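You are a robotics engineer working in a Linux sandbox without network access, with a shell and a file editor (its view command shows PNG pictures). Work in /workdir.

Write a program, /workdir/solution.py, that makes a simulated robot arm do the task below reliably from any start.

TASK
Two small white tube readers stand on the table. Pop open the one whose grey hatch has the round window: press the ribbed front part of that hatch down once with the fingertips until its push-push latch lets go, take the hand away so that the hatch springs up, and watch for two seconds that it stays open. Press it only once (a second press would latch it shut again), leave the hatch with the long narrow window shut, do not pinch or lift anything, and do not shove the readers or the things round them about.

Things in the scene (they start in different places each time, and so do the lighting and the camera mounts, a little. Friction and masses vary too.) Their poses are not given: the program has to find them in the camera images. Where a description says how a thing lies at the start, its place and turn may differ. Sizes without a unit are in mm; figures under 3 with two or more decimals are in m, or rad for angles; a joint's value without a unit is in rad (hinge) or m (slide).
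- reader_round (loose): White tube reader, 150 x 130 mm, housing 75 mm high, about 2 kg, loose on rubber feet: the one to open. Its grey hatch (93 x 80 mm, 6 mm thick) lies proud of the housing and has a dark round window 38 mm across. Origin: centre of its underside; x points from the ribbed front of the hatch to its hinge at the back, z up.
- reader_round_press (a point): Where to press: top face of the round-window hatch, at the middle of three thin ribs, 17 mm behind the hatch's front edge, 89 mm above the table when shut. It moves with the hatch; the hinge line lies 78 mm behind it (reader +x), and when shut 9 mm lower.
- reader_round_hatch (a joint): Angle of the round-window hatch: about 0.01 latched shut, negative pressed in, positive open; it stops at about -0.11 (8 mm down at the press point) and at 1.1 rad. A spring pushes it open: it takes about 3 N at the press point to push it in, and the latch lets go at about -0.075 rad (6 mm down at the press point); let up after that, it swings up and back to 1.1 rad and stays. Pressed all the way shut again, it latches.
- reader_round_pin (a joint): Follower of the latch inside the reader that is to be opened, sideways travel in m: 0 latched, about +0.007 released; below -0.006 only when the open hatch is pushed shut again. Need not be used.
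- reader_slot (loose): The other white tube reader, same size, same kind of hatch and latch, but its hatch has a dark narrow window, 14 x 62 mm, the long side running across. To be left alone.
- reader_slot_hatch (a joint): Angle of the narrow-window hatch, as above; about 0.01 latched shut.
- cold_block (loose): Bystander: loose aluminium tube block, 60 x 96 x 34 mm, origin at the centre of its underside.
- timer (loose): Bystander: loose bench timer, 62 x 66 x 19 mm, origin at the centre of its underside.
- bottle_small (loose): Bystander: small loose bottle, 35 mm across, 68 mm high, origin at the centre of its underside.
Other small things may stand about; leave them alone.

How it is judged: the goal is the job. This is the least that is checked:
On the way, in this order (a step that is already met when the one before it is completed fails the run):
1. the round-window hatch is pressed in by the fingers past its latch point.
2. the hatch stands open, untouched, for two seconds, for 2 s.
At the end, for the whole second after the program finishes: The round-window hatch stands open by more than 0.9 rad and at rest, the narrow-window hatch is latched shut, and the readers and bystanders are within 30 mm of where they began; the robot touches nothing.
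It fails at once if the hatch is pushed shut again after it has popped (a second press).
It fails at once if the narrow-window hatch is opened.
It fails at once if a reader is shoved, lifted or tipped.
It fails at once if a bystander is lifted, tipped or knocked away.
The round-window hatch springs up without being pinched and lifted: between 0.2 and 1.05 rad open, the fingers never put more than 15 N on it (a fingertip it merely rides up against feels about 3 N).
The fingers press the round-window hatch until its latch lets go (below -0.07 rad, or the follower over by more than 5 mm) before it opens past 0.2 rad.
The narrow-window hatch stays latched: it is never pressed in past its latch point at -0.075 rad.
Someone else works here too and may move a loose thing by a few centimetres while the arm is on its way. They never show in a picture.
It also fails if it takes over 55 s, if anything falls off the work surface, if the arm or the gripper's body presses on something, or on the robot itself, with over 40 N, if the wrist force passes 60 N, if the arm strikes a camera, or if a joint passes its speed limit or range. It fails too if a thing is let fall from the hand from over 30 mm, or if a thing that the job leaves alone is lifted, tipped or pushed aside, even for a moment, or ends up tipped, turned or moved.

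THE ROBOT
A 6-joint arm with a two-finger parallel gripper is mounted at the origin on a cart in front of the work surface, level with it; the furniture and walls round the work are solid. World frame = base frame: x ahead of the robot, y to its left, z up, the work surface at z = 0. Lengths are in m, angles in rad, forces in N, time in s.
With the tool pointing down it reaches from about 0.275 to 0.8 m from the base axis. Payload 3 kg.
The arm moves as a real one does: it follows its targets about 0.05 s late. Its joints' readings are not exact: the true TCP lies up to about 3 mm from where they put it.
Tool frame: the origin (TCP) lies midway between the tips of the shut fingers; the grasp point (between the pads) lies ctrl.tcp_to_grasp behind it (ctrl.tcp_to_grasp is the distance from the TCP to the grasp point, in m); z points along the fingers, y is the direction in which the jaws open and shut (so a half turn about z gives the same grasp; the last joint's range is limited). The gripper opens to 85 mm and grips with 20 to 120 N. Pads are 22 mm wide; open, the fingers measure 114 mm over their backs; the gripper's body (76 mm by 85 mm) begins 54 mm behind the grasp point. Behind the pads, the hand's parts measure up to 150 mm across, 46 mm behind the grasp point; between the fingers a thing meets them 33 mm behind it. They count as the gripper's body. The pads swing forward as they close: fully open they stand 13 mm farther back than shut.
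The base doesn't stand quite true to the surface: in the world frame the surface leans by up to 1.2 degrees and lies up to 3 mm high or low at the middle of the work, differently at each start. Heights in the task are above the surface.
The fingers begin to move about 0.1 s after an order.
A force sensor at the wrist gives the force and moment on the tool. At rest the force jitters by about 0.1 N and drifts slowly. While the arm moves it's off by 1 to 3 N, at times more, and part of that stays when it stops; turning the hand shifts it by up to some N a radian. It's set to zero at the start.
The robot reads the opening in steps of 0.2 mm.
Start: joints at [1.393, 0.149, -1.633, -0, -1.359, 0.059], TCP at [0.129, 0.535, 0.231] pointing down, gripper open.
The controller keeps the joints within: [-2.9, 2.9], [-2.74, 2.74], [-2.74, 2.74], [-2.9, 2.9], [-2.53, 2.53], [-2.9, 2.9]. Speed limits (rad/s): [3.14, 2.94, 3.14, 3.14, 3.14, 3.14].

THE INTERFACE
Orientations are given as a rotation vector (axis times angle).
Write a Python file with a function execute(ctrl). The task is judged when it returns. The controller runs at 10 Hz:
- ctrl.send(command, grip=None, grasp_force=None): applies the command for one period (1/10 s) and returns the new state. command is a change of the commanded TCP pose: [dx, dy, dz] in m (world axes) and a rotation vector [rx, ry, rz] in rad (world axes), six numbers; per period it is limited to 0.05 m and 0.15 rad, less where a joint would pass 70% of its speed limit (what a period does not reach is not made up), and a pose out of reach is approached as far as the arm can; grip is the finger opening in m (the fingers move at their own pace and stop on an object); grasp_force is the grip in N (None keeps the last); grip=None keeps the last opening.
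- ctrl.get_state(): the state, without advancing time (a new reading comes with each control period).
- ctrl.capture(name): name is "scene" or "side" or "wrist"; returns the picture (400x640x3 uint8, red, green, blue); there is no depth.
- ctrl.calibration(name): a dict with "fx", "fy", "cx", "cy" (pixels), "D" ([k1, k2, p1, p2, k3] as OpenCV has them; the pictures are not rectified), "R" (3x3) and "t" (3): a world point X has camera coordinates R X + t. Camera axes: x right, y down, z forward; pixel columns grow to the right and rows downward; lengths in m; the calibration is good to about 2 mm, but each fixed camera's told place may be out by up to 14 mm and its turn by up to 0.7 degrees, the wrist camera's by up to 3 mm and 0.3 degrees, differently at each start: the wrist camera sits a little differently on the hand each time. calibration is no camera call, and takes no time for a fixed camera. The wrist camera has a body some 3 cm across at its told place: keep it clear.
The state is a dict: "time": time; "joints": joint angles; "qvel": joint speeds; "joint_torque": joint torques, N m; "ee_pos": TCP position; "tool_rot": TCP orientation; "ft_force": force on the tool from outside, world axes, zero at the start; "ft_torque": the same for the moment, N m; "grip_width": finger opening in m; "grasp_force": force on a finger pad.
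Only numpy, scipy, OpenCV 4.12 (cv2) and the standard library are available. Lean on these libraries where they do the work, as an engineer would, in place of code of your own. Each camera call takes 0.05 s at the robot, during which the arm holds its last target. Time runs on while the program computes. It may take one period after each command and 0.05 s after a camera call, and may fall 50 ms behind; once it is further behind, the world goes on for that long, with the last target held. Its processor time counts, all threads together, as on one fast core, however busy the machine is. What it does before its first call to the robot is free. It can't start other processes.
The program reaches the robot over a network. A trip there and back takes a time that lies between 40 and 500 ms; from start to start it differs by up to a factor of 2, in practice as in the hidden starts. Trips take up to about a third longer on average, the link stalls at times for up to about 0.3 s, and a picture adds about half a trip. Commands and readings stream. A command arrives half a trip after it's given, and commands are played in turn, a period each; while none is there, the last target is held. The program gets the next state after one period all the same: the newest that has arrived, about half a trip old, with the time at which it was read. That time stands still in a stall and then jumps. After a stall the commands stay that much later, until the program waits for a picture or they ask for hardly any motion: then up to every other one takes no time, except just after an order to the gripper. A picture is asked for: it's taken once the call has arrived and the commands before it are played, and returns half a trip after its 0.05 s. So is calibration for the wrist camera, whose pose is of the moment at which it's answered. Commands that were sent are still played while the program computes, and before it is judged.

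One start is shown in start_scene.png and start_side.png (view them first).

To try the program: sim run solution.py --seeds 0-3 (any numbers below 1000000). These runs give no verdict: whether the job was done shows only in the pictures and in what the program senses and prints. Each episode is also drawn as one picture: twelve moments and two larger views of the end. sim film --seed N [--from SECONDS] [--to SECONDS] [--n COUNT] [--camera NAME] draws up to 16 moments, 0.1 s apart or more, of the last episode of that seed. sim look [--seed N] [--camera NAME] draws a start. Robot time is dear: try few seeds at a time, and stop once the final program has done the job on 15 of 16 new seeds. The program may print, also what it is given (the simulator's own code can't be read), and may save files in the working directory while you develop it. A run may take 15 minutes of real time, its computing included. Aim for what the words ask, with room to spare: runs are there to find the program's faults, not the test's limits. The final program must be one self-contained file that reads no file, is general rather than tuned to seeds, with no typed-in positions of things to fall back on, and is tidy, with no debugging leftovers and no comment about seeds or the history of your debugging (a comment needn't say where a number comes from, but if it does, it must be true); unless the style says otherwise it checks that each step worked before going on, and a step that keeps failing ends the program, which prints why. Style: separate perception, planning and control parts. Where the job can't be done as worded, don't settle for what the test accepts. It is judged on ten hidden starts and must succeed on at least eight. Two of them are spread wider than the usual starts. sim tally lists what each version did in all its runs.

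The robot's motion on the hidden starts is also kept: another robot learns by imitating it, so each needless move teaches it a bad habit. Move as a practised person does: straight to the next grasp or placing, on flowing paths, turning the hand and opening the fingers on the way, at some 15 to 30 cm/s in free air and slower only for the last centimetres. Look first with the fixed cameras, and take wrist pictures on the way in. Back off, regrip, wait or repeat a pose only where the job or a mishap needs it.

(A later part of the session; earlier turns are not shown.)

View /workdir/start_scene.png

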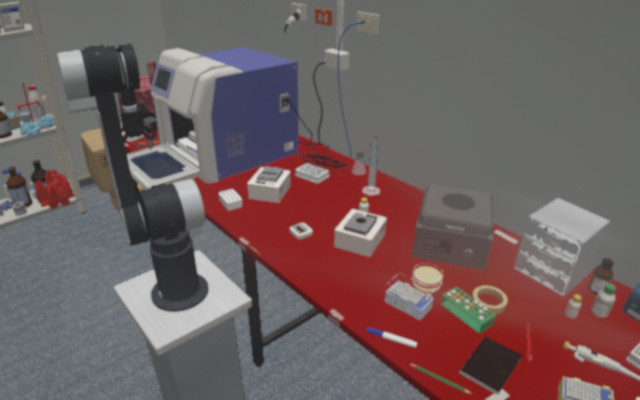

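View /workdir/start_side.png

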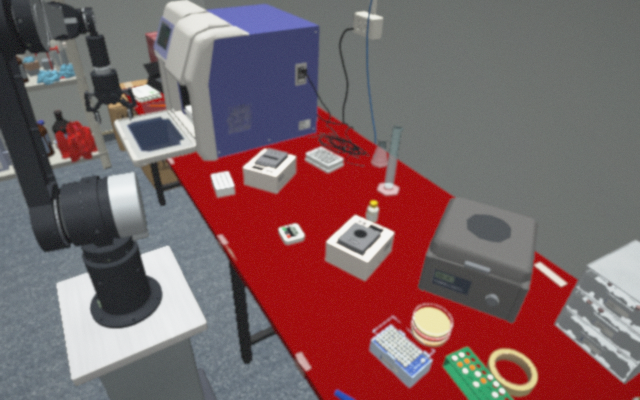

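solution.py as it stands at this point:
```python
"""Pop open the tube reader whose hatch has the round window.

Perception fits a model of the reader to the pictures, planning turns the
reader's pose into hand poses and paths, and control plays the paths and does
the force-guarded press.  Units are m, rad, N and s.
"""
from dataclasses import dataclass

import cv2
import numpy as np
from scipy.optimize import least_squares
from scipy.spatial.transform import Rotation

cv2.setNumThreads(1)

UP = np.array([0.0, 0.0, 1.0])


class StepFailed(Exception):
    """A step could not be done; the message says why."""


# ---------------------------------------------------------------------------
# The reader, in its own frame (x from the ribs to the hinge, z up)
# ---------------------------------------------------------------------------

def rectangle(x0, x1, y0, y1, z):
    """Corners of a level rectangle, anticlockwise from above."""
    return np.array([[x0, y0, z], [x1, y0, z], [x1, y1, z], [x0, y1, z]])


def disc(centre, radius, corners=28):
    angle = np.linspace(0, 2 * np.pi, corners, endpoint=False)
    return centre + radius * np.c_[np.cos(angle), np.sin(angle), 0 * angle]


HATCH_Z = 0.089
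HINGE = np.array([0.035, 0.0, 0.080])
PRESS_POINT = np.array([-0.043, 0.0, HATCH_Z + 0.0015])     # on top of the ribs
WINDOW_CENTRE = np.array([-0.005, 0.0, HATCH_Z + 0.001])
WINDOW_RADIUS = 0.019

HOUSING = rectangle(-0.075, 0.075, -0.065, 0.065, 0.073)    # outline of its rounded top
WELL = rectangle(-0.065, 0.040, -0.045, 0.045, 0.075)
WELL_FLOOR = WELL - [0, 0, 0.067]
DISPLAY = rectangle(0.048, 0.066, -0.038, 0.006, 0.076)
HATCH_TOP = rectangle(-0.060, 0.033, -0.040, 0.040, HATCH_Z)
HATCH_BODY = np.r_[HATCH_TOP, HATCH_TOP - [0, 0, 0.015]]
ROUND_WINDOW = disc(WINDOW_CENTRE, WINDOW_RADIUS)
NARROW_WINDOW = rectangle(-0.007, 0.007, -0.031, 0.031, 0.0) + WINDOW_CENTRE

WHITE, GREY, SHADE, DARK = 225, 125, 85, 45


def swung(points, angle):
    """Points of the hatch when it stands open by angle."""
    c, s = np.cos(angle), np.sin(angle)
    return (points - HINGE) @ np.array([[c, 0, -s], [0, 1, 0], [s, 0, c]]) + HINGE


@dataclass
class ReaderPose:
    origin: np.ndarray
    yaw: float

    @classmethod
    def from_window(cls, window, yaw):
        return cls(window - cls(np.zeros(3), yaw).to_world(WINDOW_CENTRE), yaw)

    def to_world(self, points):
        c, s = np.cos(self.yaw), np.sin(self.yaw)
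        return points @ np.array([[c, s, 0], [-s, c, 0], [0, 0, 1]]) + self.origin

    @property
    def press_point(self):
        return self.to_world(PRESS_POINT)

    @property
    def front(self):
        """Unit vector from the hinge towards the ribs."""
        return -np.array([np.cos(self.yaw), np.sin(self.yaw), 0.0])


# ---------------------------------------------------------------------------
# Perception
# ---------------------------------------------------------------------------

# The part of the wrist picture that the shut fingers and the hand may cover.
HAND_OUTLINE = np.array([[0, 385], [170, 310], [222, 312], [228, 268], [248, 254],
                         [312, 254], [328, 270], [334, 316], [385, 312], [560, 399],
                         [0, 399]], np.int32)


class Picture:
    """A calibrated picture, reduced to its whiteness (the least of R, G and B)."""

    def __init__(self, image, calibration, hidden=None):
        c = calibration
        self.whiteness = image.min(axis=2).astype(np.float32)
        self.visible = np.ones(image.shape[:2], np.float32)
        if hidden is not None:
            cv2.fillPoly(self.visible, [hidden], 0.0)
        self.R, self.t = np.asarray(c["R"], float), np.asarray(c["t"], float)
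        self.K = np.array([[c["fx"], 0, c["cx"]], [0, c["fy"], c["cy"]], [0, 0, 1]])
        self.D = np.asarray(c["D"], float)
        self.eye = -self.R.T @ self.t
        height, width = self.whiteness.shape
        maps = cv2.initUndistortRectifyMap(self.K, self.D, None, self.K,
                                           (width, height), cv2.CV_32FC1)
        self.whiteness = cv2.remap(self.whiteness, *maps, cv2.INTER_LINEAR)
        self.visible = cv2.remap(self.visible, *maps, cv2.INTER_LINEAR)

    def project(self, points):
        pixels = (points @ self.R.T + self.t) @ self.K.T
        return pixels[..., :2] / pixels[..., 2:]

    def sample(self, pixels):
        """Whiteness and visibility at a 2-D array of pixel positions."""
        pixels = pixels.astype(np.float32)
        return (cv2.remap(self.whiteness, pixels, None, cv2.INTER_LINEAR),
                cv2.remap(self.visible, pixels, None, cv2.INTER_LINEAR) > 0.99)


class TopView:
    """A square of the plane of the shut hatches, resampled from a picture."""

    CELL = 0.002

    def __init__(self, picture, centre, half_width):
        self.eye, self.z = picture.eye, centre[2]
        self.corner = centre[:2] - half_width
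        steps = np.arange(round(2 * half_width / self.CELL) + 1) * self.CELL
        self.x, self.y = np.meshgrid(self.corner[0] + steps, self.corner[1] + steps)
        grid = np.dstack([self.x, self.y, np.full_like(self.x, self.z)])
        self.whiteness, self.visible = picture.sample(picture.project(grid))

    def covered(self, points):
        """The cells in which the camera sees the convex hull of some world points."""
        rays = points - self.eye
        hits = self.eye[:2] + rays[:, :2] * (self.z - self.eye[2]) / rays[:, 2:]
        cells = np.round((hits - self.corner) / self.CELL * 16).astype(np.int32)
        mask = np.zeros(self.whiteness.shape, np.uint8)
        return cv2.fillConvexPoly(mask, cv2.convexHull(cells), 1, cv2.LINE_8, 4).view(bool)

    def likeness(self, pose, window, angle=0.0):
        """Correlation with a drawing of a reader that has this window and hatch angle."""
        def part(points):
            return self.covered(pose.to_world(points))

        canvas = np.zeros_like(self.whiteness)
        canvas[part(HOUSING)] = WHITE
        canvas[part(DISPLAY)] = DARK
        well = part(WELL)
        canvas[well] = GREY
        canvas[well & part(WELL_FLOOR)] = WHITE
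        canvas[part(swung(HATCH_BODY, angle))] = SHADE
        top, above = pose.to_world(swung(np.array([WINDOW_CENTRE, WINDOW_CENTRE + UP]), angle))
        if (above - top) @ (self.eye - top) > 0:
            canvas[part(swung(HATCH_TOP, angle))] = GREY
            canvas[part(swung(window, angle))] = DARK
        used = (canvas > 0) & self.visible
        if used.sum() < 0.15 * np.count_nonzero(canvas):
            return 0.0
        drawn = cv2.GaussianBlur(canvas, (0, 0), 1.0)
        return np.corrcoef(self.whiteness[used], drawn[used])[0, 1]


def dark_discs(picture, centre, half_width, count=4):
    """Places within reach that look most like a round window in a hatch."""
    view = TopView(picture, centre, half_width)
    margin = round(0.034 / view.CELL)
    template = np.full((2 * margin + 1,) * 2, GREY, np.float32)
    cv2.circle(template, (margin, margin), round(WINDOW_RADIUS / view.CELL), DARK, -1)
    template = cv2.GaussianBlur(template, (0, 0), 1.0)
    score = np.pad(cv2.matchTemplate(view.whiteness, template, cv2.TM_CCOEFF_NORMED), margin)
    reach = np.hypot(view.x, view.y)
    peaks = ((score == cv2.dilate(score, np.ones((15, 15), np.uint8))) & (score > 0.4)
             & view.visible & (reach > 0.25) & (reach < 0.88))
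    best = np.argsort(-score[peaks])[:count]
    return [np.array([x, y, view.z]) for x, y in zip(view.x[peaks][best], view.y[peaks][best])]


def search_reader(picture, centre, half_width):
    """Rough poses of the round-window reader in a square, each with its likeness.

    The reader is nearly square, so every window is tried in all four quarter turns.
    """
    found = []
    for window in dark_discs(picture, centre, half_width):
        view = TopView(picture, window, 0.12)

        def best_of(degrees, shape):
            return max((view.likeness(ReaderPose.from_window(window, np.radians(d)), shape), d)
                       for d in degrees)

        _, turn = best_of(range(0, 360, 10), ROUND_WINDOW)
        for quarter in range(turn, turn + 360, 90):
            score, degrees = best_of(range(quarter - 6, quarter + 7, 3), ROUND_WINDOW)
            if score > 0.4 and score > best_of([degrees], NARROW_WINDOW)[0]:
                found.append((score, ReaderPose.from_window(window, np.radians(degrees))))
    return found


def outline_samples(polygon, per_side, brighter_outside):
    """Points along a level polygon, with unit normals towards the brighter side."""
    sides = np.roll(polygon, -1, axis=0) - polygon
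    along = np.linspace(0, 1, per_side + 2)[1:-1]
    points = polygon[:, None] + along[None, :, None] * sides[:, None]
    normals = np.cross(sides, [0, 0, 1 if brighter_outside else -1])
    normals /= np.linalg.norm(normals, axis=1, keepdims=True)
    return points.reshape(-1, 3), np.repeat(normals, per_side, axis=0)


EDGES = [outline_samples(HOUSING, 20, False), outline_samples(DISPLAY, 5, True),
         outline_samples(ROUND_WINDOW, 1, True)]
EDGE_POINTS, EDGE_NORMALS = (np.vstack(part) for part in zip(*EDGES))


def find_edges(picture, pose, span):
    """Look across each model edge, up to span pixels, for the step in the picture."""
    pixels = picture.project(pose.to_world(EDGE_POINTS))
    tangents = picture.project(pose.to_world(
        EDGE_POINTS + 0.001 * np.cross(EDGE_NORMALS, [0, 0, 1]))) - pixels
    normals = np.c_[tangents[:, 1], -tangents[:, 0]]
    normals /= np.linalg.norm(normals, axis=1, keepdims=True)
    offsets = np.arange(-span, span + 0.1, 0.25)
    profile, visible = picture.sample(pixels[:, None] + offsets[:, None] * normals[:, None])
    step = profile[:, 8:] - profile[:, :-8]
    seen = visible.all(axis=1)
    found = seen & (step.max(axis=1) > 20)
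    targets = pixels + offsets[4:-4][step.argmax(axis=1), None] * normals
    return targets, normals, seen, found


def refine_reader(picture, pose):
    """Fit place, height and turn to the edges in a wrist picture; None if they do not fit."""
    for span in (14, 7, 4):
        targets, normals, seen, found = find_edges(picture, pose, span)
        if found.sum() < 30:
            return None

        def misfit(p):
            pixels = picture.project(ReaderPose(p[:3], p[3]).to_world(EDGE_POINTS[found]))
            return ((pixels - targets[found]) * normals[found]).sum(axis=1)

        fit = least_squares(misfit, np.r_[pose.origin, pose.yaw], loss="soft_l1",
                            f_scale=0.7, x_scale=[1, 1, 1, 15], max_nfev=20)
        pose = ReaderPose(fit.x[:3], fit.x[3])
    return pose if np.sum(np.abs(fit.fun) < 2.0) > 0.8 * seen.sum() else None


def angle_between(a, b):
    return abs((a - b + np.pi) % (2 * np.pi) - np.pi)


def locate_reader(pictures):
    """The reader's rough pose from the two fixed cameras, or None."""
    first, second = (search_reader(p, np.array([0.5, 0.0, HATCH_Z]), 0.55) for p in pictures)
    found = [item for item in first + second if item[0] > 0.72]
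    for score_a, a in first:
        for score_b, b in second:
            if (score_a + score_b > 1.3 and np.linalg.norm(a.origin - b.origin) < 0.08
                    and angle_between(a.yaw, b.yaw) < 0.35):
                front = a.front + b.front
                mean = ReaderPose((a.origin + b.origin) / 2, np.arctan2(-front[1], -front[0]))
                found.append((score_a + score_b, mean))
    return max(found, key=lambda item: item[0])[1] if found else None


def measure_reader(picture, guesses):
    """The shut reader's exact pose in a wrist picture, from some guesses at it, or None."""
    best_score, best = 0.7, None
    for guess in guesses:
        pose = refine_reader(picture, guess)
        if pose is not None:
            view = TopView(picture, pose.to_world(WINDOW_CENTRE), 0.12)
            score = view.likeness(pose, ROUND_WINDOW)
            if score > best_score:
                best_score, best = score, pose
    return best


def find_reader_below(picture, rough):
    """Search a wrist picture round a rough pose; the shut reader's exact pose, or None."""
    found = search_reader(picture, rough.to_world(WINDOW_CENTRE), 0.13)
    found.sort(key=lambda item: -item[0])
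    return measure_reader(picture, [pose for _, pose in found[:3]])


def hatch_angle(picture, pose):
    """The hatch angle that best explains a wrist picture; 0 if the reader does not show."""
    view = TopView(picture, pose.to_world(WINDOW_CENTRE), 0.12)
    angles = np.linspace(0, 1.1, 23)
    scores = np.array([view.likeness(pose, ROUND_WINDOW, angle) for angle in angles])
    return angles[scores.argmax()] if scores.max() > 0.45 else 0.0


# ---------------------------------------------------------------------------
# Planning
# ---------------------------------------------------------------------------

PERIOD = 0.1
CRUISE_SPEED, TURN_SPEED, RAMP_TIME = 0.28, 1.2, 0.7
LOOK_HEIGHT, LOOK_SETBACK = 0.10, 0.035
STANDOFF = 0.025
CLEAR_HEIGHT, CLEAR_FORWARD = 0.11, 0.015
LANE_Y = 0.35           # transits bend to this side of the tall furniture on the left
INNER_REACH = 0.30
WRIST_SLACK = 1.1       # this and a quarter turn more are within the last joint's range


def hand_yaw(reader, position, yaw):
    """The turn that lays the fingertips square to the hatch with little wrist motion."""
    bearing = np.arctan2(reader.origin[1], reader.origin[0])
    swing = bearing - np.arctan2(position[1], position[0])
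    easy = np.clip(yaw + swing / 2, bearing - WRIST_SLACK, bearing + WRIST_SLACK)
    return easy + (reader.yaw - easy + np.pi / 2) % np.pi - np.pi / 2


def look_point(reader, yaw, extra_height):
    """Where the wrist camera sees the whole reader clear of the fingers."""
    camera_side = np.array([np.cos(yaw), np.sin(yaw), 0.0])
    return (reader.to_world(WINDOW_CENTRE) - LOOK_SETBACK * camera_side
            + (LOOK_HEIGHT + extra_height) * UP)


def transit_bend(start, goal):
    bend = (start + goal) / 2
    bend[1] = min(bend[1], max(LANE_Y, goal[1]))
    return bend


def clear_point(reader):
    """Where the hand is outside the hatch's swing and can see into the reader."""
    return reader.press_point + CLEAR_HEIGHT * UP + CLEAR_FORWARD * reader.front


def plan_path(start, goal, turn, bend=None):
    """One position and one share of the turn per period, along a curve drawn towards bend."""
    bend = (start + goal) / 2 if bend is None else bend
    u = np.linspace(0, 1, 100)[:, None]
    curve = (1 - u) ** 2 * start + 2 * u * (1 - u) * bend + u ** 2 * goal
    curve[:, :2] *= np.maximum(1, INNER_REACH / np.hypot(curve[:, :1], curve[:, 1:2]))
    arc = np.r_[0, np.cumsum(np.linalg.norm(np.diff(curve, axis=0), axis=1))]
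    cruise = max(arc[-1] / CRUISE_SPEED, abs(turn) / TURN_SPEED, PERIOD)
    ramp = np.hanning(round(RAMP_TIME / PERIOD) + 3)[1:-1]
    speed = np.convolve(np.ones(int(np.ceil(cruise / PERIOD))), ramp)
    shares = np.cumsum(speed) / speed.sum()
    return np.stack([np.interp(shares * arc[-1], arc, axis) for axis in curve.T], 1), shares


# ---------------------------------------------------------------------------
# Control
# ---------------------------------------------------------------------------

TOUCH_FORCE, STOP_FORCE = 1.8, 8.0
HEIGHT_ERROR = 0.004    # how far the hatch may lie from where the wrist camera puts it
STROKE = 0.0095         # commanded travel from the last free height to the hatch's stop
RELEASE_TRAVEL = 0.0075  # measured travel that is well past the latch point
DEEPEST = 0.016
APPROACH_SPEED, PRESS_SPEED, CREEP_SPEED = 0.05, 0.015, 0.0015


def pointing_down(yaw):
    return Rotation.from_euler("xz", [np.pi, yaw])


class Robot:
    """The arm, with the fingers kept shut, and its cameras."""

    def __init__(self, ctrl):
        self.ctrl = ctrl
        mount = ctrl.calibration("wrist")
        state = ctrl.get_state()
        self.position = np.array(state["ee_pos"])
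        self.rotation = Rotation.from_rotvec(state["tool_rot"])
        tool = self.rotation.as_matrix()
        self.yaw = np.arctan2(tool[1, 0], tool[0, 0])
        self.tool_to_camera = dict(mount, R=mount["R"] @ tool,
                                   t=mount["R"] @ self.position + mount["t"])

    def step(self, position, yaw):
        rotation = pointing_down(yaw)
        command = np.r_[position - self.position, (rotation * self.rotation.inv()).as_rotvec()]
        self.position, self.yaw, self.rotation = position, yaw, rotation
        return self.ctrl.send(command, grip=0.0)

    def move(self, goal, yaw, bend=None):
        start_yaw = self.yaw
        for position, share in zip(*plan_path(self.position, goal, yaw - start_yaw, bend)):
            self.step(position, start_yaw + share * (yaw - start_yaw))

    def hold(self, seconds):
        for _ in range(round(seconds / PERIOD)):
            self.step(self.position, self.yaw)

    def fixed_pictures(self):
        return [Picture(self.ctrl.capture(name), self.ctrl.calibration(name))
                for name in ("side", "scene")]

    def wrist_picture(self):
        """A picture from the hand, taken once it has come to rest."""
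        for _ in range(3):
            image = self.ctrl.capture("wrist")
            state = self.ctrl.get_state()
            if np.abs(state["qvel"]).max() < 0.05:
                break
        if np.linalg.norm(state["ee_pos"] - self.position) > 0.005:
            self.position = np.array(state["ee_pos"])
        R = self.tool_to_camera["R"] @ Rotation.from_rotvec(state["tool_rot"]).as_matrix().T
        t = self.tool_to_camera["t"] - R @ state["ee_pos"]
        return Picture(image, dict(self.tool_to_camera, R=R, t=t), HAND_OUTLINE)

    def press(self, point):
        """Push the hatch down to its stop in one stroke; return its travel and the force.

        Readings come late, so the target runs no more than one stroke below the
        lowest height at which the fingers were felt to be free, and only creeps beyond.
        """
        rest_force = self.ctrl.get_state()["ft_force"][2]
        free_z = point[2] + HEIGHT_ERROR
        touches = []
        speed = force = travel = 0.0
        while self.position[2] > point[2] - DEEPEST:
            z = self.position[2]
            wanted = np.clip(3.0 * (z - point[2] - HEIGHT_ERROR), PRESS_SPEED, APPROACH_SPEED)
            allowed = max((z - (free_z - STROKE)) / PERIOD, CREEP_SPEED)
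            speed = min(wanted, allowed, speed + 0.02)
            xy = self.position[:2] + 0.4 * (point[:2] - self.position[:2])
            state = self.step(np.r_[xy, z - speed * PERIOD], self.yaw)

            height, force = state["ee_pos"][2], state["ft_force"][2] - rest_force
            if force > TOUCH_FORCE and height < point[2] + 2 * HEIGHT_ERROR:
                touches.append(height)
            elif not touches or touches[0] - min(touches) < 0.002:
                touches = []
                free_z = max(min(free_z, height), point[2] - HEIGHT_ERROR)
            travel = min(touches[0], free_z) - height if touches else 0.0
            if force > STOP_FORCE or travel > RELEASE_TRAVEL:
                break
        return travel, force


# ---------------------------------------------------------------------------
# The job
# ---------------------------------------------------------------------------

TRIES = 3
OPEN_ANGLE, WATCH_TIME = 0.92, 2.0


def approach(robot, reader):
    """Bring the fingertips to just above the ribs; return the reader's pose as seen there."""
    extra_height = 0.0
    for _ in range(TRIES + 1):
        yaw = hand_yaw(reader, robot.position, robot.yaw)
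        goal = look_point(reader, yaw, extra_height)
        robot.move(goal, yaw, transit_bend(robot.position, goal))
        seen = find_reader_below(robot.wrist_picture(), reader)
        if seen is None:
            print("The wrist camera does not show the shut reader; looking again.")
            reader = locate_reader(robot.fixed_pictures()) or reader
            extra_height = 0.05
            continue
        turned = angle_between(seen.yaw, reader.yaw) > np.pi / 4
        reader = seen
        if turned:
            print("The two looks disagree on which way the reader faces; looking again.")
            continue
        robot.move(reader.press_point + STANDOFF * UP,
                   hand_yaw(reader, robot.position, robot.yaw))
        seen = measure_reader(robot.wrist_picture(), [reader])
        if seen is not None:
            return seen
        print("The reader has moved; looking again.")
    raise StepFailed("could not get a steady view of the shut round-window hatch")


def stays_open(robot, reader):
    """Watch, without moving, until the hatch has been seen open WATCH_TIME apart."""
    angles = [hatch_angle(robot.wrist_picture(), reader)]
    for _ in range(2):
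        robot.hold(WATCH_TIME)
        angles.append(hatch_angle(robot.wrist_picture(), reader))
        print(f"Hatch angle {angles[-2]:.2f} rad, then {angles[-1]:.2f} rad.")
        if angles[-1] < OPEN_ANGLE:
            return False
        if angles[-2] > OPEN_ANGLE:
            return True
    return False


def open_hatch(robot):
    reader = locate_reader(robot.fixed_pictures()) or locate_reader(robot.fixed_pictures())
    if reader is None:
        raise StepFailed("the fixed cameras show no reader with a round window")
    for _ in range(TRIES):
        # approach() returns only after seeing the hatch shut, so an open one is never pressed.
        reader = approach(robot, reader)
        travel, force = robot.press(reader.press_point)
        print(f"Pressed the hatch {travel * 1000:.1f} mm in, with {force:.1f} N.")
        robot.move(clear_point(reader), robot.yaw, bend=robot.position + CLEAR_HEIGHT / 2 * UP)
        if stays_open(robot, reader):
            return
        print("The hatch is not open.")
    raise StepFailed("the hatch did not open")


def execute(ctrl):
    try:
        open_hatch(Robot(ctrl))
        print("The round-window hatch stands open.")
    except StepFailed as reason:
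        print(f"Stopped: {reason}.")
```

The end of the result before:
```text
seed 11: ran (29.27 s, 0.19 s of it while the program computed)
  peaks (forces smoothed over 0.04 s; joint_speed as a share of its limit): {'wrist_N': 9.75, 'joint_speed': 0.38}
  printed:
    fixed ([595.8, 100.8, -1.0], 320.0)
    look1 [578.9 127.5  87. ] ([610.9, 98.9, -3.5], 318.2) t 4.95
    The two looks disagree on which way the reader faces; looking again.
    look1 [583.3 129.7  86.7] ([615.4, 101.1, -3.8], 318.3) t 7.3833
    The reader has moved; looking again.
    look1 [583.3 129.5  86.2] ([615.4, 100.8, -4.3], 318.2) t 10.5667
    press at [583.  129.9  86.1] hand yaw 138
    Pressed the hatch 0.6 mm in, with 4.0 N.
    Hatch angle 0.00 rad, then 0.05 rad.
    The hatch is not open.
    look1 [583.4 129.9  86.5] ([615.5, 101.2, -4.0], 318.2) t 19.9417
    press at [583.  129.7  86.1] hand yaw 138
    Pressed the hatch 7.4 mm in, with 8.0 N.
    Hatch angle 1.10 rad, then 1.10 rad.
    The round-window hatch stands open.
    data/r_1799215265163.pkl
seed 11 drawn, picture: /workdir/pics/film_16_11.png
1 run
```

```bash
cd /workdir; python3 - <<'E'
s=open('solution.py').read()
a='''        self.whiteness = image.min(axis=2).astype(np.float32)
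        self.visible = np.ones(image.shape[:2], np.float32)
        if hidden is not None:
            cv2.fillPoly(self.visible, [hidden], 0.0)
'''
assert a in s
s=s.replace(a,'')
a=s[s.index("        height, width = self.whiteness.shape"):s.index("    def project")]
s=s.replace(a,'''        visible = np.ones(image.shape[:2], np.float32)
        if hidden is not None:
            cv2.fillPoly(visible, [hidden], 0.0)
        maps = cv2.initUndistortRectifyMap(self.K, np.asarray(c["D"], float), None, self.K,
                                           visible.shape[::-1], cv2.CV_32FC1)
        self.whiteness = cv2.remap(image.min(axis=2).astype(np.float32), *maps, cv2.INTER_LINEAR)
        self.visible = cv2.remap(visible, *maps, cv2.INTER_LINEAR)

''').replace('''        self.D = np.asarray(c["D"], float)\n''','').replace("A calibrated picture, reduced","An undistorted picture, reduced")
s=s.replace('''TOUCH_FORCE, STOP_FORCE = 1.8, 8.0
HEIGHT_ERROR = 0.004    # how far the hatch may lie from where the wrist camera puts it
STROKE = 0.0095         # commanded travel from the last free height to the hatch's stop
RELEASE_TRAVEL = 0.0075  # measured travel that is well past the latch point
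DEEPEST = 0.016
''','''TOUCH_FORCE, STOP_FORCE = 1.8, 8.0
HEIGHT_ERROR = 0.004        # how far the hatch may lie from where the wrist camera puts it
STROKE = 0.0095             # commanded travel from the last free height to the hatch's stop
RELEASE_TRAVEL = 0.0075     # measured travel that is well past the latch point
DEEPEST = 0.016             # the press is given up this far below the ribs
''')
s=s.replace('''            elif not touches or touches[0] - min(touches) < 0.002:
''','''            elif not touches or touches[0] - min(touches) < 0.002:   # a brief touch is noise
''')
open('solution.py','w').write(s)
E
sed -n '/^# Planning/,$p' solution.py; sim run solution.py --seeds 100-107
```

```text
# Planning
# ---------------------------------------------------------------------------

PERIOD = 0.1
CRUISE_SPEED, TURN_SPEED, RAMP_TIME = 0.28, 1.2, 0.7
LOOK_HEIGHT, LOOK_SETBACK = 0.10, 0.035
STANDOFF = 0.025
CLEAR_HEIGHT, CLEAR_FORWARD = 0.11, 0.015
LANE_Y = 0.35           # transits bend to this side of the tall furniture on the left
INNER_REACH = 0.30
WRIST_SLACK = 1.1       # this and a quarter turn more are within the last joint's range


def hand_yaw(reader, position, yaw):
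    """The turn that lays the fingertips square to the hatch with little wrist motion."""
    bearing = np.arctan2(reader.origin[1], reader.origin[0])
    swing = bearing - np.arctan2(position[1], position[0])
    easy = np.clip(yaw + swing / 2, bearing - WRIST_SLACK, bearing + WRIST_SLACK)
    return easy + (reader.yaw - easy + np.pi / 2) % np.pi - np.pi / 2


def look_point(reader, yaw, extra_height):
    """Where the wrist camera sees the whole reader clear of the fingers."""
    camera_side = np.array([np.cos(yaw), np.sin(yaw), 0.0])
    return (reader.to_world(WINDOW_CENTRE) - LOOK_SETBACK * camera_side
            + (LOOK_HEIGHT + extra_height) * UP)


def transit_bend(start, goal):
    bend = (start + goal) / 2
    bend[1] = min(bend[1], max(LANE_Y, goal[1]))
    return bend


def clear_point(reader):
    """Where the hand is outside the hatch's swing and can see into the reader."""
    return reader.press_point + CLEAR_HEIGHT * UP + CLEAR_FORWARD * reader.front


def plan_path(start, goal, turn, bend=None):
    """One position and one share of the turn per period, along a curve drawn towards bend."""
    bend = (start + goal) / 2 if bend is None else bend
    u = np.linspace(0, 1, 100)[:, None]
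    curve = (1 - u) ** 2 * start + 2 * u * (1 - u) * bend + u ** 2 * goal
    curve[:, :2] *= np.maximum(1, INNER_REACH / np.hypot(curve[:, :1], curve[:, 1:2]))
    arc = np.r_[0, np.cumsum(np.linalg.norm(np.diff(curve, axis=0), axis=1))]
    cruise = max(arc[-1] / CRUISE_SPEED, abs(turn) / TURN_SPEED, PERIOD)
    ramp = np.hanning(round(RAMP_TIME / PERIOD) + 3)[1:-1]
    speed = np.convolve(np.ones(int(np.ceil(cruise / PERIOD))), ramp)
    shares = np.cumsum(speed) / speed.sum()
    return np.stack([np.interp(shares * arc[-1], arc, axis) for axis in curve.T], 1), shares


# ---------------------------------------------------------------------------
# Control
# ---------------------------------------------------------------------------

TOUCH_FORCE, STOP_FORCE = 1.8, 8.0
HEIGHT_ERROR = 0.004        # how far the hatch may lie from where the wrist camera puts it
STROKE = 0.0095             # commanded travel from the last free height to the hatch's stop
RELEASE_TRAVEL = 0.0075     # measured travel that is well past the latch point
DEEPEST = 0.016             # the press is given up this far below the ribs
APPROACH_SPEED, PRESS_SPEED, CREEP_SPEED = 0.05, 0.015, 0.0015


def pointing_down(yaw):
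    return Rotation.from_euler("xz", [np.pi, yaw])


class Robot:
    """The arm, with the fingers kept shut, and its cameras."""

    def __init__(self, ctrl):
        self.ctrl = ctrl
        mount = ctrl.calibration("wrist")
        state = ctrl.get_state()
        self.position = np.array(state["ee_pos"])
        self.rotation = Rotation.from_rotvec(state["tool_rot"])
        tool = self.rotation.as_matrix()
        self.yaw = np.arctan2(tool[1, 0], tool[0, 0])
        self.tool_to_camera = dict(mount, R=mount["R"] @ tool,
                                   t=mount["R"] @ self.position + mount["t"])

    def step(self, position, yaw):
        rotation = pointing_down(yaw)
        command = np.r_[position - self.position, (rotation * self.rotation.inv()).as_rotvec()]
        self.position, self.yaw, self.rotation = position, yaw, rotation
        return self.ctrl.send(command, grip=0.0)

    def move(self, goal, yaw, bend=None):
        start_yaw = self.yaw
        for position, share in zip(*plan_path(self.position, goal, yaw - start_yaw, bend)):
            self.step(position, start_yaw + share * (yaw - start_yaw))

    def hold(self, seconds):
        for _ in range(round(seconds / PERIOD)):
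            self.step(self.position, self.yaw)

    def fixed_pictures(self):
        return [Picture(self.ctrl.capture(name), self.ctrl.calibration(name))
                for name in ("side", "scene")]

    def wrist_picture(self):
        """A picture from the hand, taken once it has come to rest."""
        for _ in range(3):
            image = self.ctrl.capture("wrist")
            state = self.ctrl.get_state()
            if np.abs(state["qvel"]).max() < 0.05:
                break
        if np.linalg.norm(state["ee_pos"] - self.position) > 0.005:
            self.position = np.array(state["ee_pos"])
        R = self.tool_to_camera["R"] @ Rotation.from_rotvec(state["tool_rot"]).as_matrix().T
        t = self.tool_to_camera["t"] - R @ state["ee_pos"]
        return Picture(image, dict(self.tool_to_camera, R=R, t=t), HAND_OUTLINE)

    def press(self, point):
        """Push the hatch down to its stop in one stroke; return its travel and the force.

        Readings come late, so the target runs no more than one stroke below the
        lowest height at which the fingers were felt to be free, and only creeps beyond.
        """
        rest_force = self.ctrl.get_state()["ft_force"][2]
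        free_z = point[2] + HEIGHT_ERROR
        touches = []
        speed = force = travel = 0.0
        while self.position[2] > point[2] - DEEPEST:
            z = self.position[2]
            wanted = np.clip(3.0 * (z - point[2] - HEIGHT_ERROR), PRESS_SPEED, APPROACH_SPEED)
            allowed = max((z - (free_z - STROKE)) / PERIOD, CREEP_SPEED)
            speed = min(wanted, allowed, speed + 0.02)
            xy = self.position[:2] + 0.4 * (point[:2] - self.position[:2])
            state = self.step(np.r_[xy, z - speed * PERIOD], self.yaw)

            height, force = state["ee_pos"][2], state["ft_force"][2] - rest_force
            if force > TOUCH_FORCE and height < point[2] + 2 * HEIGHT_ERROR:
                touches.append(height)
            elif not touches or touches[0] - min(touches) < 0.002:   # a brief touch is noise
                touches = []
                free_z = max(min(free_z, height), point[2] - HEIGHT_ERROR)
            travel = min(touches[0], free_z) - height if touches else 0.0
            if force > STOP_FORCE or travel > RELEASE_TRAVEL:
                break
        return travel, force


# ---------------------------------------------------------------------------
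# The job
# ---------------------------------------------------------------------------

TRIES = 3
OPEN_ANGLE, WATCH_TIME = 0.92, 2.0


def approach(robot, reader):
    """Bring the fingertips to just above the ribs; return the reader's pose as seen there."""
    extra_height = 0.0
    for _ in range(TRIES + 1):
        yaw = hand_yaw(reader, robot.position, robot.yaw)
        goal = look_point(reader, yaw, extra_height)
        robot.move(goal, yaw, transit_bend(robot.position, goal))
        seen = find_reader_below(robot.wrist_picture(), reader)
        if seen is None:
            print("The wrist camera does not show the shut reader; looking again.")
            reader = locate_reader(robot.fixed_pictures()) or reader
            extra_height = 0.05
            continue
        turned = angle_between(seen.yaw, reader.yaw) > np.pi / 4
        reader = seen
        if turned:
            print("The two looks disagree on which way the reader faces; looking again.")
            continue
        robot.move(reader.press_point + STANDOFF * UP,
                   hand_yaw(reader, robot.position, robot.yaw))
        seen = measure_reader(robot.wrist_picture(), [reader])
        if seen is not None:
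            return seen
        print("The reader has moved; looking again.")
    raise StepFailed("could not get a steady view of the shut round-window hatch")


def stays_open(robot, reader):
    """Watch, without moving, until the hatch has been seen open WATCH_TIME apart."""
    angles = [hatch_angle(robot.wrist_picture(), reader)]
    for _ in range(2):
        robot.hold(WATCH_TIME)
        angles.append(hatch_angle(robot.wrist_picture(), reader))
        print(f"Hatch angle {angles[-2]:.2f} rad, then {angles[-1]:.2f} rad.")
        if angles[-1] < OPEN_ANGLE:
            return False
        if angles[-2] > OPEN_ANGLE:
            return True
    return False


def open_hatch(robot):
    reader = locate_reader(robot.fixed_pictures()) or locate_reader(robot.fixed_pictures())
    if reader is None:
        raise StepFailed("the fixed cameras show no reader with a round window")
    for _ in range(TRIES):
        # approach() returns only after seeing the hatch shut, so an open one is never pressed.
        reader = approach(robot, reader)
        travel, force = robot.press(reader.press_point)
        print(f"Pressed the hatch {travel * 1000:.1f} mm in, with {force:.1f} N.")
        robot.move(clear_point(reader), robot.yaw, bend=robot.position + CLEAR_HEIGHT / 2 * UP)
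        if stays_open(robot, reader):
            return
        print("The hatch is not open.")
    raise StepFailed("the hatch did not open")


def execute(ctrl):
    try:
        open_hatch(Robot(ctrl))
        print("The round-window hatch stands open.")
    except StepFailed as reason:
        print(f"Stopped: {reason}.")
seed 100: ran (14.46 s, 0.31 s of it while the program computed)
  peaks (forces smoothed over 0.04 s; joint_speed as a share of its limit): {'wrist_N': 8.77, 'joint_speed': 0.19}
  printed:
    Pressed the hatch 7.7 mm in, with 5.3 N.
    Hatch angle 1.10 rad, then 1.10 rad.
    The round-window hatch stands open.
seed 101: ran (14.83 s, 0.32 s of it while the program computed)
  peaks (forces smoothed over 0.04 s; joint_speed as a share of its limit): {'wrist_N': 8.02, 'joint_speed': 0.26}
  printed:
    Pressed the hatch 8.0 mm in, with 5.1 N.
    Hatch angle 1.05 rad, then 1.05 rad.
    The round-window hatch stands open.
seed 102: ran (13.47 s, 0.2 s of it while the program computed)
  peaks (forces smoothed over 0.04 s; joint_speed as a share of its limit): {'wrist_N': 5.88, 'joint_speed': 0.2}
  printed:
    Pressed the hatch 7.5 mm in, with 3.4 N.
    Hatch angle 1.05 rad, then 1.05 rad.
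    The round-window hatch stands open.
seed 103: ran (14.48 s, 0.33 s of it while the program computed)
  peaks (forces smoothed over 0.04 s; joint_speed as a share of its limit): {'wrist_N': 7.27, 'joint_speed': 0.26}
  printed:
    Pressed the hatch 7.6 mm in, with 5.8 N.
    Hatch angle 1.05 rad, then 1.05 rad.
    The round-window hatch stands open.
seed 104: ran (14.37 s, 0.21 s of it while the program computed)
  peaks (forces smoothed over 0.04 s; joint_speed as a share of its limit): {'wrist_N': 6.88, 'joint_speed': 0.18}
  printed:
    Pressed the hatch 7.7 mm in, with 4.3 N.
    Hatch angle 1.05 rad, then 1.10 rad.
    The round-window hatch stands open.
seed 105: ran (14.3 s, 0.31 s of it while the program computed)
  peaks (forces smoothed over 0.04 s; joint_speed as a share of its limit): {'wrist_N': 7.45, 'joint_speed': 0.32}
  printed:
    Pressed the hatch 7.6 mm in, with 5.4 N.
    Hatch angle 1.10 rad, then 1.10 rad.
    The round-window hatch stands open.
seed 106: ran (14.57 s, 0.23 s of it while the program computed)
  peaks (forces smoothed over 0.04 s; joint_speed as a share of its limit): {'wrist_N': 8.46, 'joint_speed': 0.27}
  printed:
    Pressed the hatch 7.5 mm in, with 5.6 N.
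    Hatch angle 1.05 rad, then 1.05 rad.
    The round-window hatch stands open.
seed 107: ran (12.93 s, 0.2 s of it while the program computed)
  peaks (forces smoothed over 0.04 s; joint_speed as a share of its limit): {'wrist_N': 9.39, 'joint_speed': 0.22}
  printed:
    Pressed the hatch 7.6 mm in, with 5.1 N.
    Hatch angle 1.05 rad, then 1.05 rad.
    The round-window hatch stands open.
seed 100 drawn, picture: /workdir/pics/film_24_100.png
seed 101 drawn, picture: /workdir/pics/film_24_101.png
seed 102 drawn, picture: /workdir/pics/film_24_102.png
seed 103 drawn, picture: /workdir/pics/film_24_103.png
seed 104 drawn, picture: /workdir/pics/film_24_104.png
seed 105 drawn, picture: /workdir/pics/film_24_105.png
seed 106 drawn, picture: /workdir/pics/film_24_106.png
seed 107 drawn, picture: /workdir/pics/film_24_107.png
8 run
```

```bash
cd /workdir; python3 - <<'E'
import pickle,glob,numpy as np,cv2
for f in sorted(glob.glob('data/old/r_17992151*')):
    R=pickle.load(open(f,'rb')); print([(p[0][0],round(p[3]['time'],1),round(abs(p[3]['qvel']).max(),3)) for p in R['pics']])
print([int(np.linalg.norm(c[:3])*1e4) for c,s in R['log']])
I=[cv2.imread('pics/film_24_%d.png'%s)[675:] for s in range(100,108)]
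I=[cv2.resize(i,None,fx=.75,fy=.75,interpolation=cv2.INTER_AREA) for i in I]
cv2.imwrite('v.png',np.vstack([np.hstack(I[k:k+2]) for k in range(0,8,2)]))
E
```

View /workdir/v.png

```text
[('s', 0.6, np.float64(0.001)), ('s', 1.0, np.float64(0.001)), ('w', 4.8, np.float64(0.004)), ('w', 6.4, np.float64(0.002)), ('w', 10.0, np.float64(0.004)), ('w', 12.4, np.float64(0.001))]
[('s', 0.4, np.float64(0.002)), ('s', 0.7, np.float64(0.001)), ('w', 4.8, np.float64(0.003)), ('w', 6.1, np.float64(0.001)), ('w', 9.7, np.float64(0.002)), ('w', 12.2, np.float64(0.001))]
[('s', 0.5, np.float64(0.001)), ('s', 0.9, np.float64(0.001)), ('w', 4.6, np.float64(0.006)), ('w', 6.1, np.float64(0.002)), ('w', 9.9, np.float64(0.003)), ('w', 12.5, np.float64(0.001))]
[('s', 0.6, np.float64(0.0)), ('s', 1.1, np.float64(0.001)), ('w', 4.6, np.float64(0.005)), ('w', 6.0, np.float64(0.002)), ('w', 9.9, np.float64(0.005)), ('w', 12.4, np.float64(0.001))]
[('s', 0.5, np.float64(0.002)), ('s', 0.8, np.float64(0.002)), ('w', 4.3, np.float64(0.004)), ('w', 5.9, np.float64(0.002)), ('w', 9.5, np.float64(0.003)), ('w', 11.8, np.float64(0.001))]
[('s', 0.5, np.float64(0.001)), ('s', 0.9, np.float64(0.001)), ('w', 5.2, np.float64(0.008)), ('w', 6.6, np.float64(0.012)), ('w', 10.3, np.float64(0.002)), ('w', 12.8, np.float64(0.002))]
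[7, 32, 77, 136, 195, 240, 265, 272, 272, 272, 272, 272, 272, 272, 272, 272, 272, 272, 272, 272, 272, 272, 272, 272, 272, 272, 272, 272, 272, 272, 265, 240, 195, 136, 77, 32, 7, 6, 29, 71, 119, 150, 150, 119, 71, 29, 6, 20, 40, 45, 31, 22, 15, 15, 15, 15, 15, 15, 15, 15, 15, 15, 15, 15, 1, 1, 1, 1, 6, 28, 68, 120, 172, 206, 206, 172, 120, 68, 28, 6, 0, 0, 0, 0, 0, 0, 0, 0, 0, 0, 0, 0, 0, 0, 0, 0, 0, 0, 0, 0]
```

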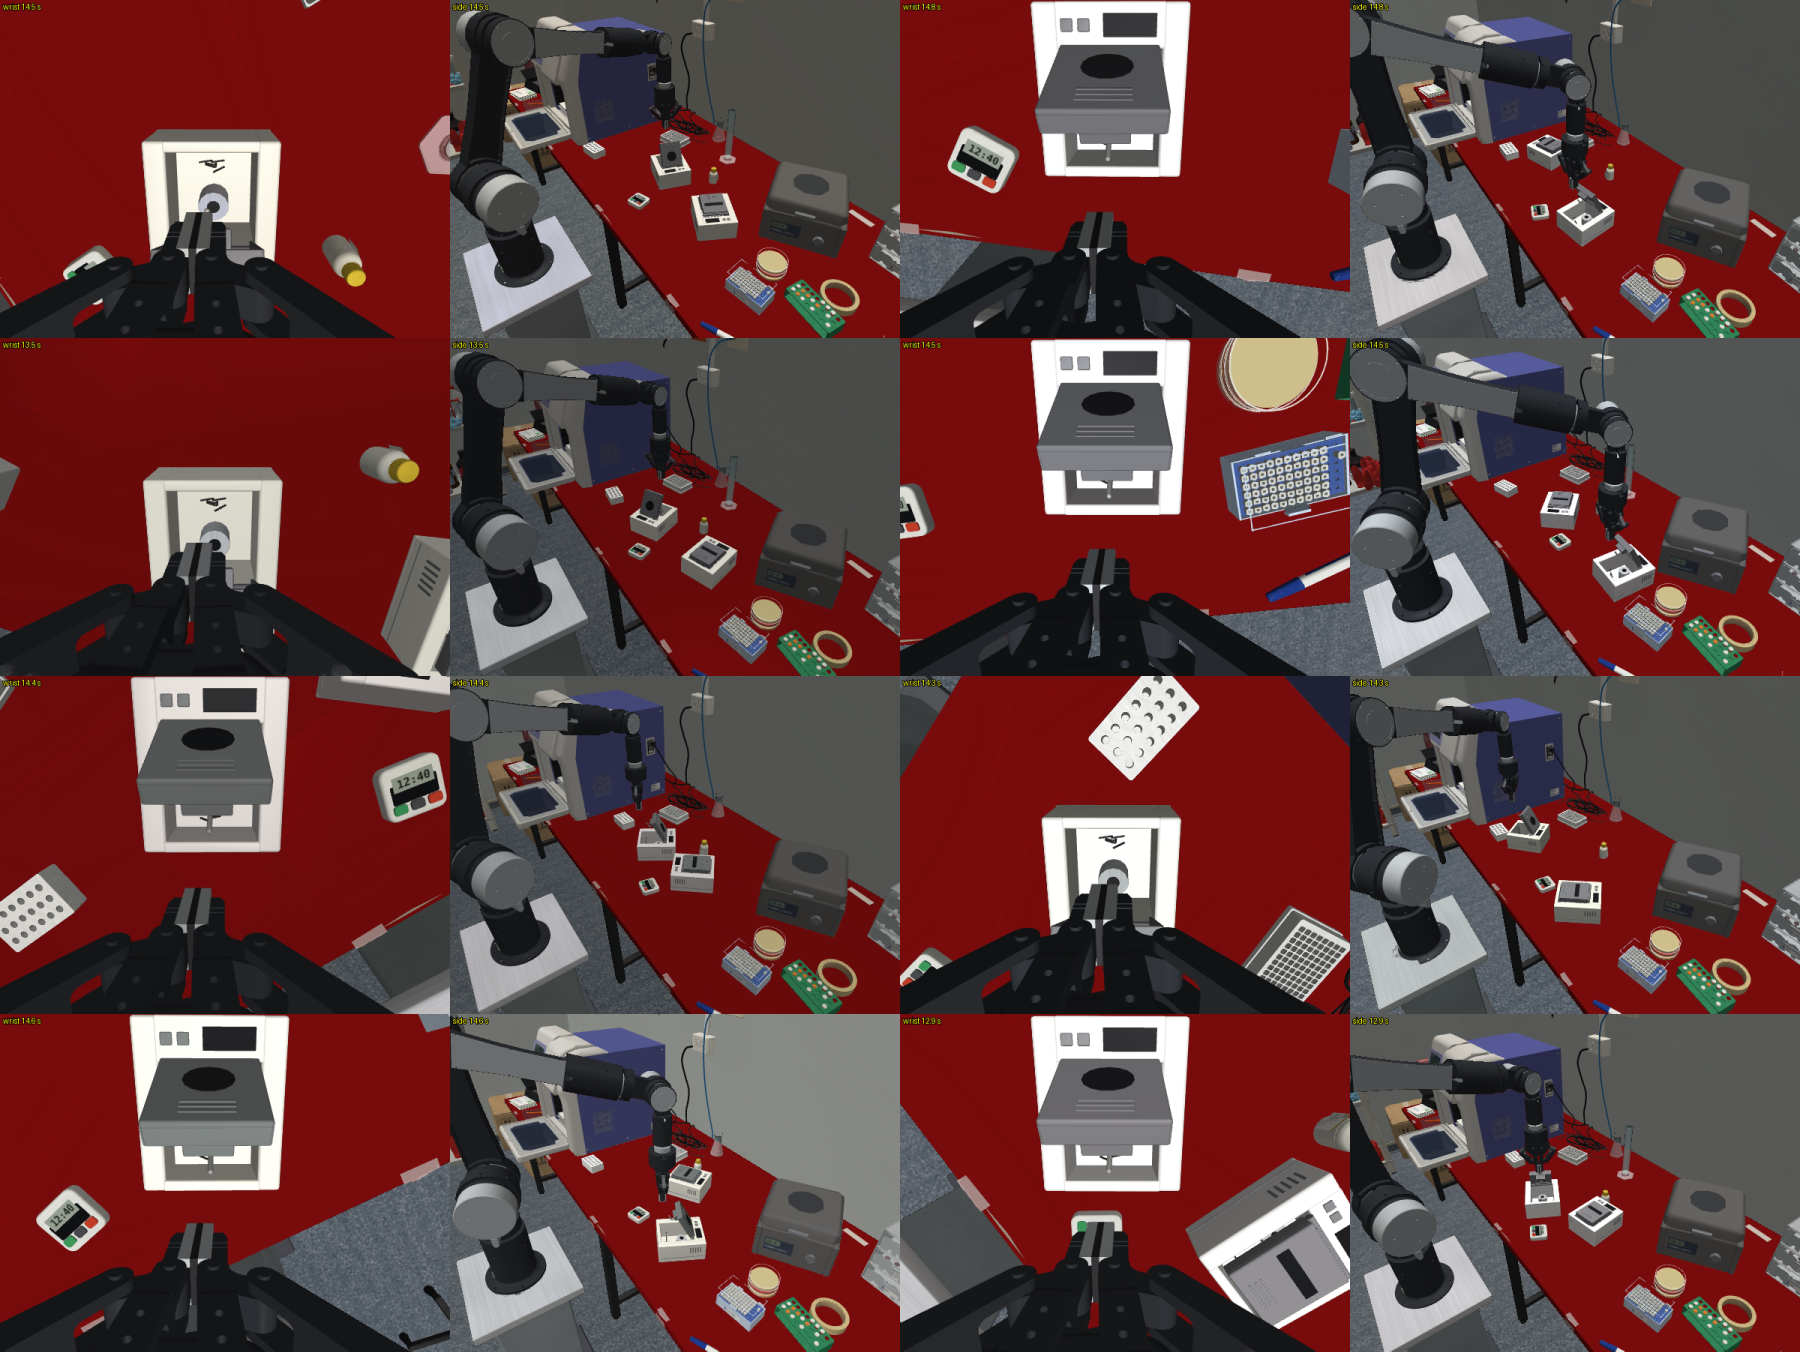

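```bash
cd /workdir; sim run solution.py --seeds 108-115 | grep -v drawn; python3 - <<'E'
import glob,numpy as np,cv2
I=[cv2.imread(glob.glob('pics/film_*_%d.png'%s)[0])[675:] for s in range(108,116)]
I=[cv2.resize(i,None,fx=.75,fy=.75,interpolation=cv2.INTER_AREA) for i in I]
cv2.imwrite('v.png',np.vstack([np.hstack(I[k:k+2]) for k in range(0,8,2)]))
E
sim tally; grep -n -i -E "dbg|seed|pickle|open\(" solution.py
```

View /workdir/v.png

```text
seed 108: ran (14.2 s, 0.31 s of it while the program computed)
  peaks (forces smoothed over 0.04 s; joint_speed as a share of its limit): {'wrist_N': 14.9, 'joint_speed': 0.32}
  printed:
    Pressed the hatch 7.5 mm in, with 7.0 N.
    Hatch angle 1.10 rad, then 1.10 rad.
    The round-window hatch stands open.
seed 109: ran (14.88 s, 0.26 s of it while the program computed)
  peaks (forces smoothed over 0.04 s; joint_speed as a share of its limit): {'wrist_N': 12.01, 'joint_speed': 0.25}
  printed:
    Pressed the hatch 7.7 mm in, with 10.1 N.
    Hatch angle 1.10 rad, then 1.10 rad.
    The round-window hatch stands open.
seed 110: ran (15.17 s, 0.24 s of it while the program computed)
  peaks (forces smoothed over 0.04 s; joint_speed as a share of its limit): {'wrist_N': 10.43, 'joint_speed': 0.2}
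  printed:
    Pressed the hatch 8.0 mm in, with 6.0 N.
    Hatch angle 1.05 rad, then 1.05 rad.
    The round-window hatch stands open.
seed 111: ran (15.75 s, 0.22 s of it while the program computed)
  peaks (forces smoothed over 0.04 s; joint_speed as a share of its limit): {'wrist_N': 13.0, 'joint_speed': 0.18}
  printed:
    Pressed the hatch 7.1 mm in, with 8.0 N.
    Hatch angle 1.10 rad, then 1.10 rad.
    The round-window hatch stands open.
seed 112: ran (13.94 s, 0.23 s of it while the program computed)
  peaks (forces smoothed over 0.04 s; joint_speed as a share of its limit): {'wrist_N': 9.11, 'joint_speed': 0.2}
  printed:
    Pressed the hatch 7.6 mm in, with 6.2 N.
    Hatch angle 1.05 rad, then 1.05 rad.
    The round-window hatch stands open.
seed 113: ran (14.07 s, 0.27 s of it while the program computed)
  peaks (forces smoothed over 0.04 s; joint_speed as a share of its limit): {'wrist_N': 10.8, 'joint_speed': 0.26}
  printed:
    Pressed the hatch 7.0 mm in, with 9.7 N.
    Hatch angle 1.05 rad, then 1.05 rad.
    The round-window hatch stands open.
seed 114: ran (15.11 s, 0.29 s of it while the program computed)
  peaks (forces smoothed over 0.04 s; joint_speed as a share of its limit): {'wrist_N': 15.77, 'joint_speed': 0.25}
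  printed:
    Pressed the hatch 7.3 mm in, with 11.1 N.
    Hatch angle 1.10 rad, then 1.10 rad.
    The round-window hatch stands open.
seed 115: ran (14.04 s, 0.22 s of it while the program computed)
  peaks (forces smoothed over 0.04 s; joint_speed as a share of its limit): {'wrist_N': 8.22, 'joint_speed': 0.27}
  printed:
    Pressed the hatch 8.0 mm in, with 6.1 N.
    Hatch angle 1.05 rad, then 1.05 rad.
    The round-window hatch stands open.
8 run
version 1, grab.py: 2 runs, on seeds 0-1; peak wrist force 0 N, highest fall 0 mm, largest shift of a thing to be left alone 0 mm
version 2, survey.py: 1 runs, on seeds 0; peak wrist force 1 N, highest fall 0 mm, largest shift of a thing to be left alone 0 mm
version 3, exp.py: 1 runs, on seeds 0; peak wrist force 27 N, highest fall 0 mm, largest shift of a thing to be left alone 0 mm
version 4, exp.py: 1 runs, on seeds 0; peak wrist force 8 N, highest fall 0 mm, largest shift of a thing to be left alone 0 mm
version 5, dev.py: 4 runs, on seeds 1-4; peak wrist force 29 N, highest fall 0 mm, largest shift of a thing to be left alone 0 mm
version 6, dev.py: 6 runs, on seeds 5-10; peak wrist force 9 N, highest fall 0 mm, largest shift of a thing to be left alone 0 mm
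version 7, fault.py: 1 runs, on seeds 11; peak wrist force 10 N, highest fall 0 mm, largest shift of a thing to be left alone 0 mm
version 8, solution.py as it stands: 16 runs, on seeds 100-115; peak wrist force 16 N, highest fall 0 mm, largest shift of a thing to be left alone 0 mm
476:def stays_open(robot, reader):
500:        if stays_open(robot, reader):
```

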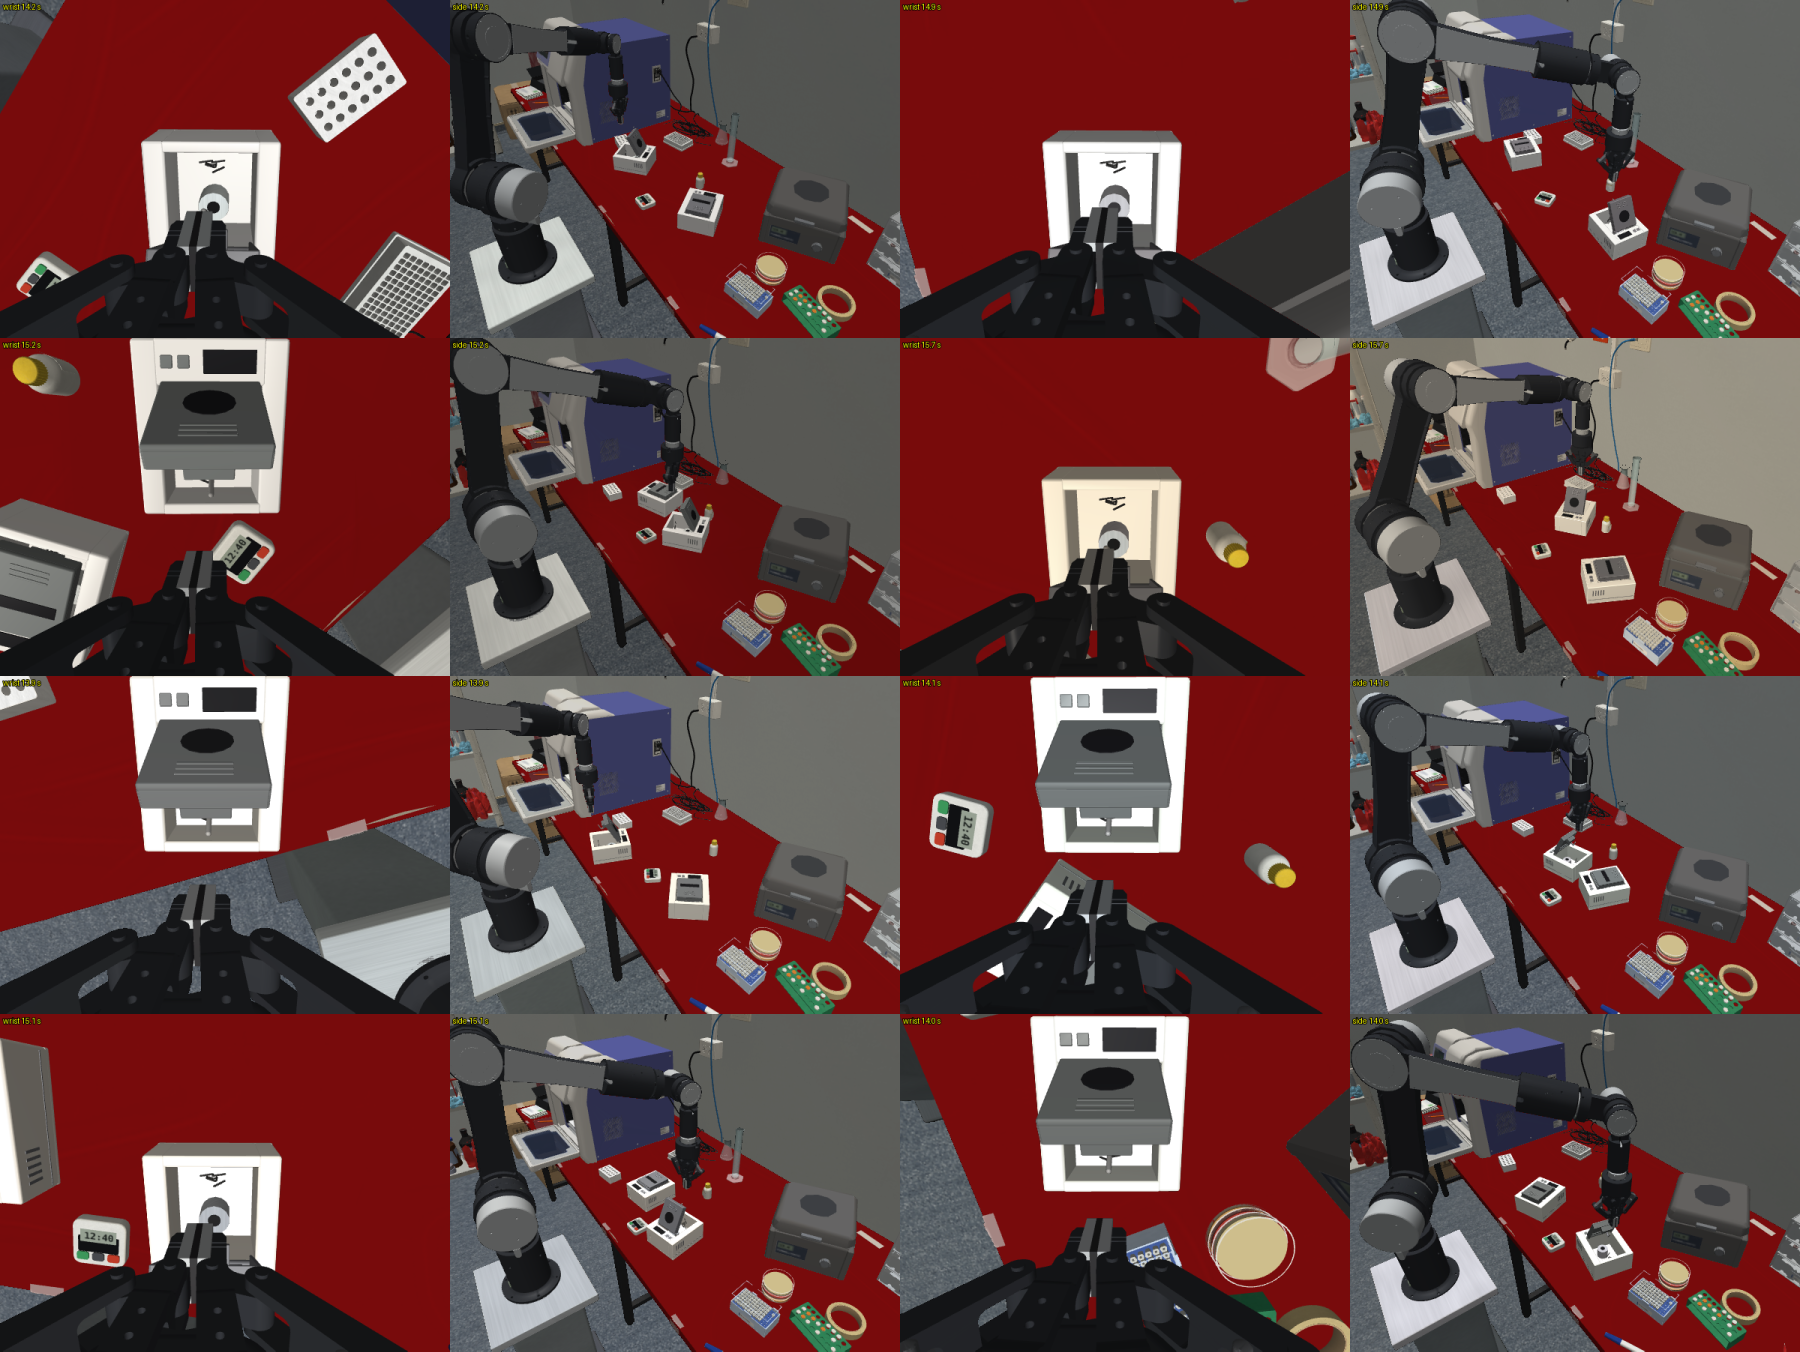

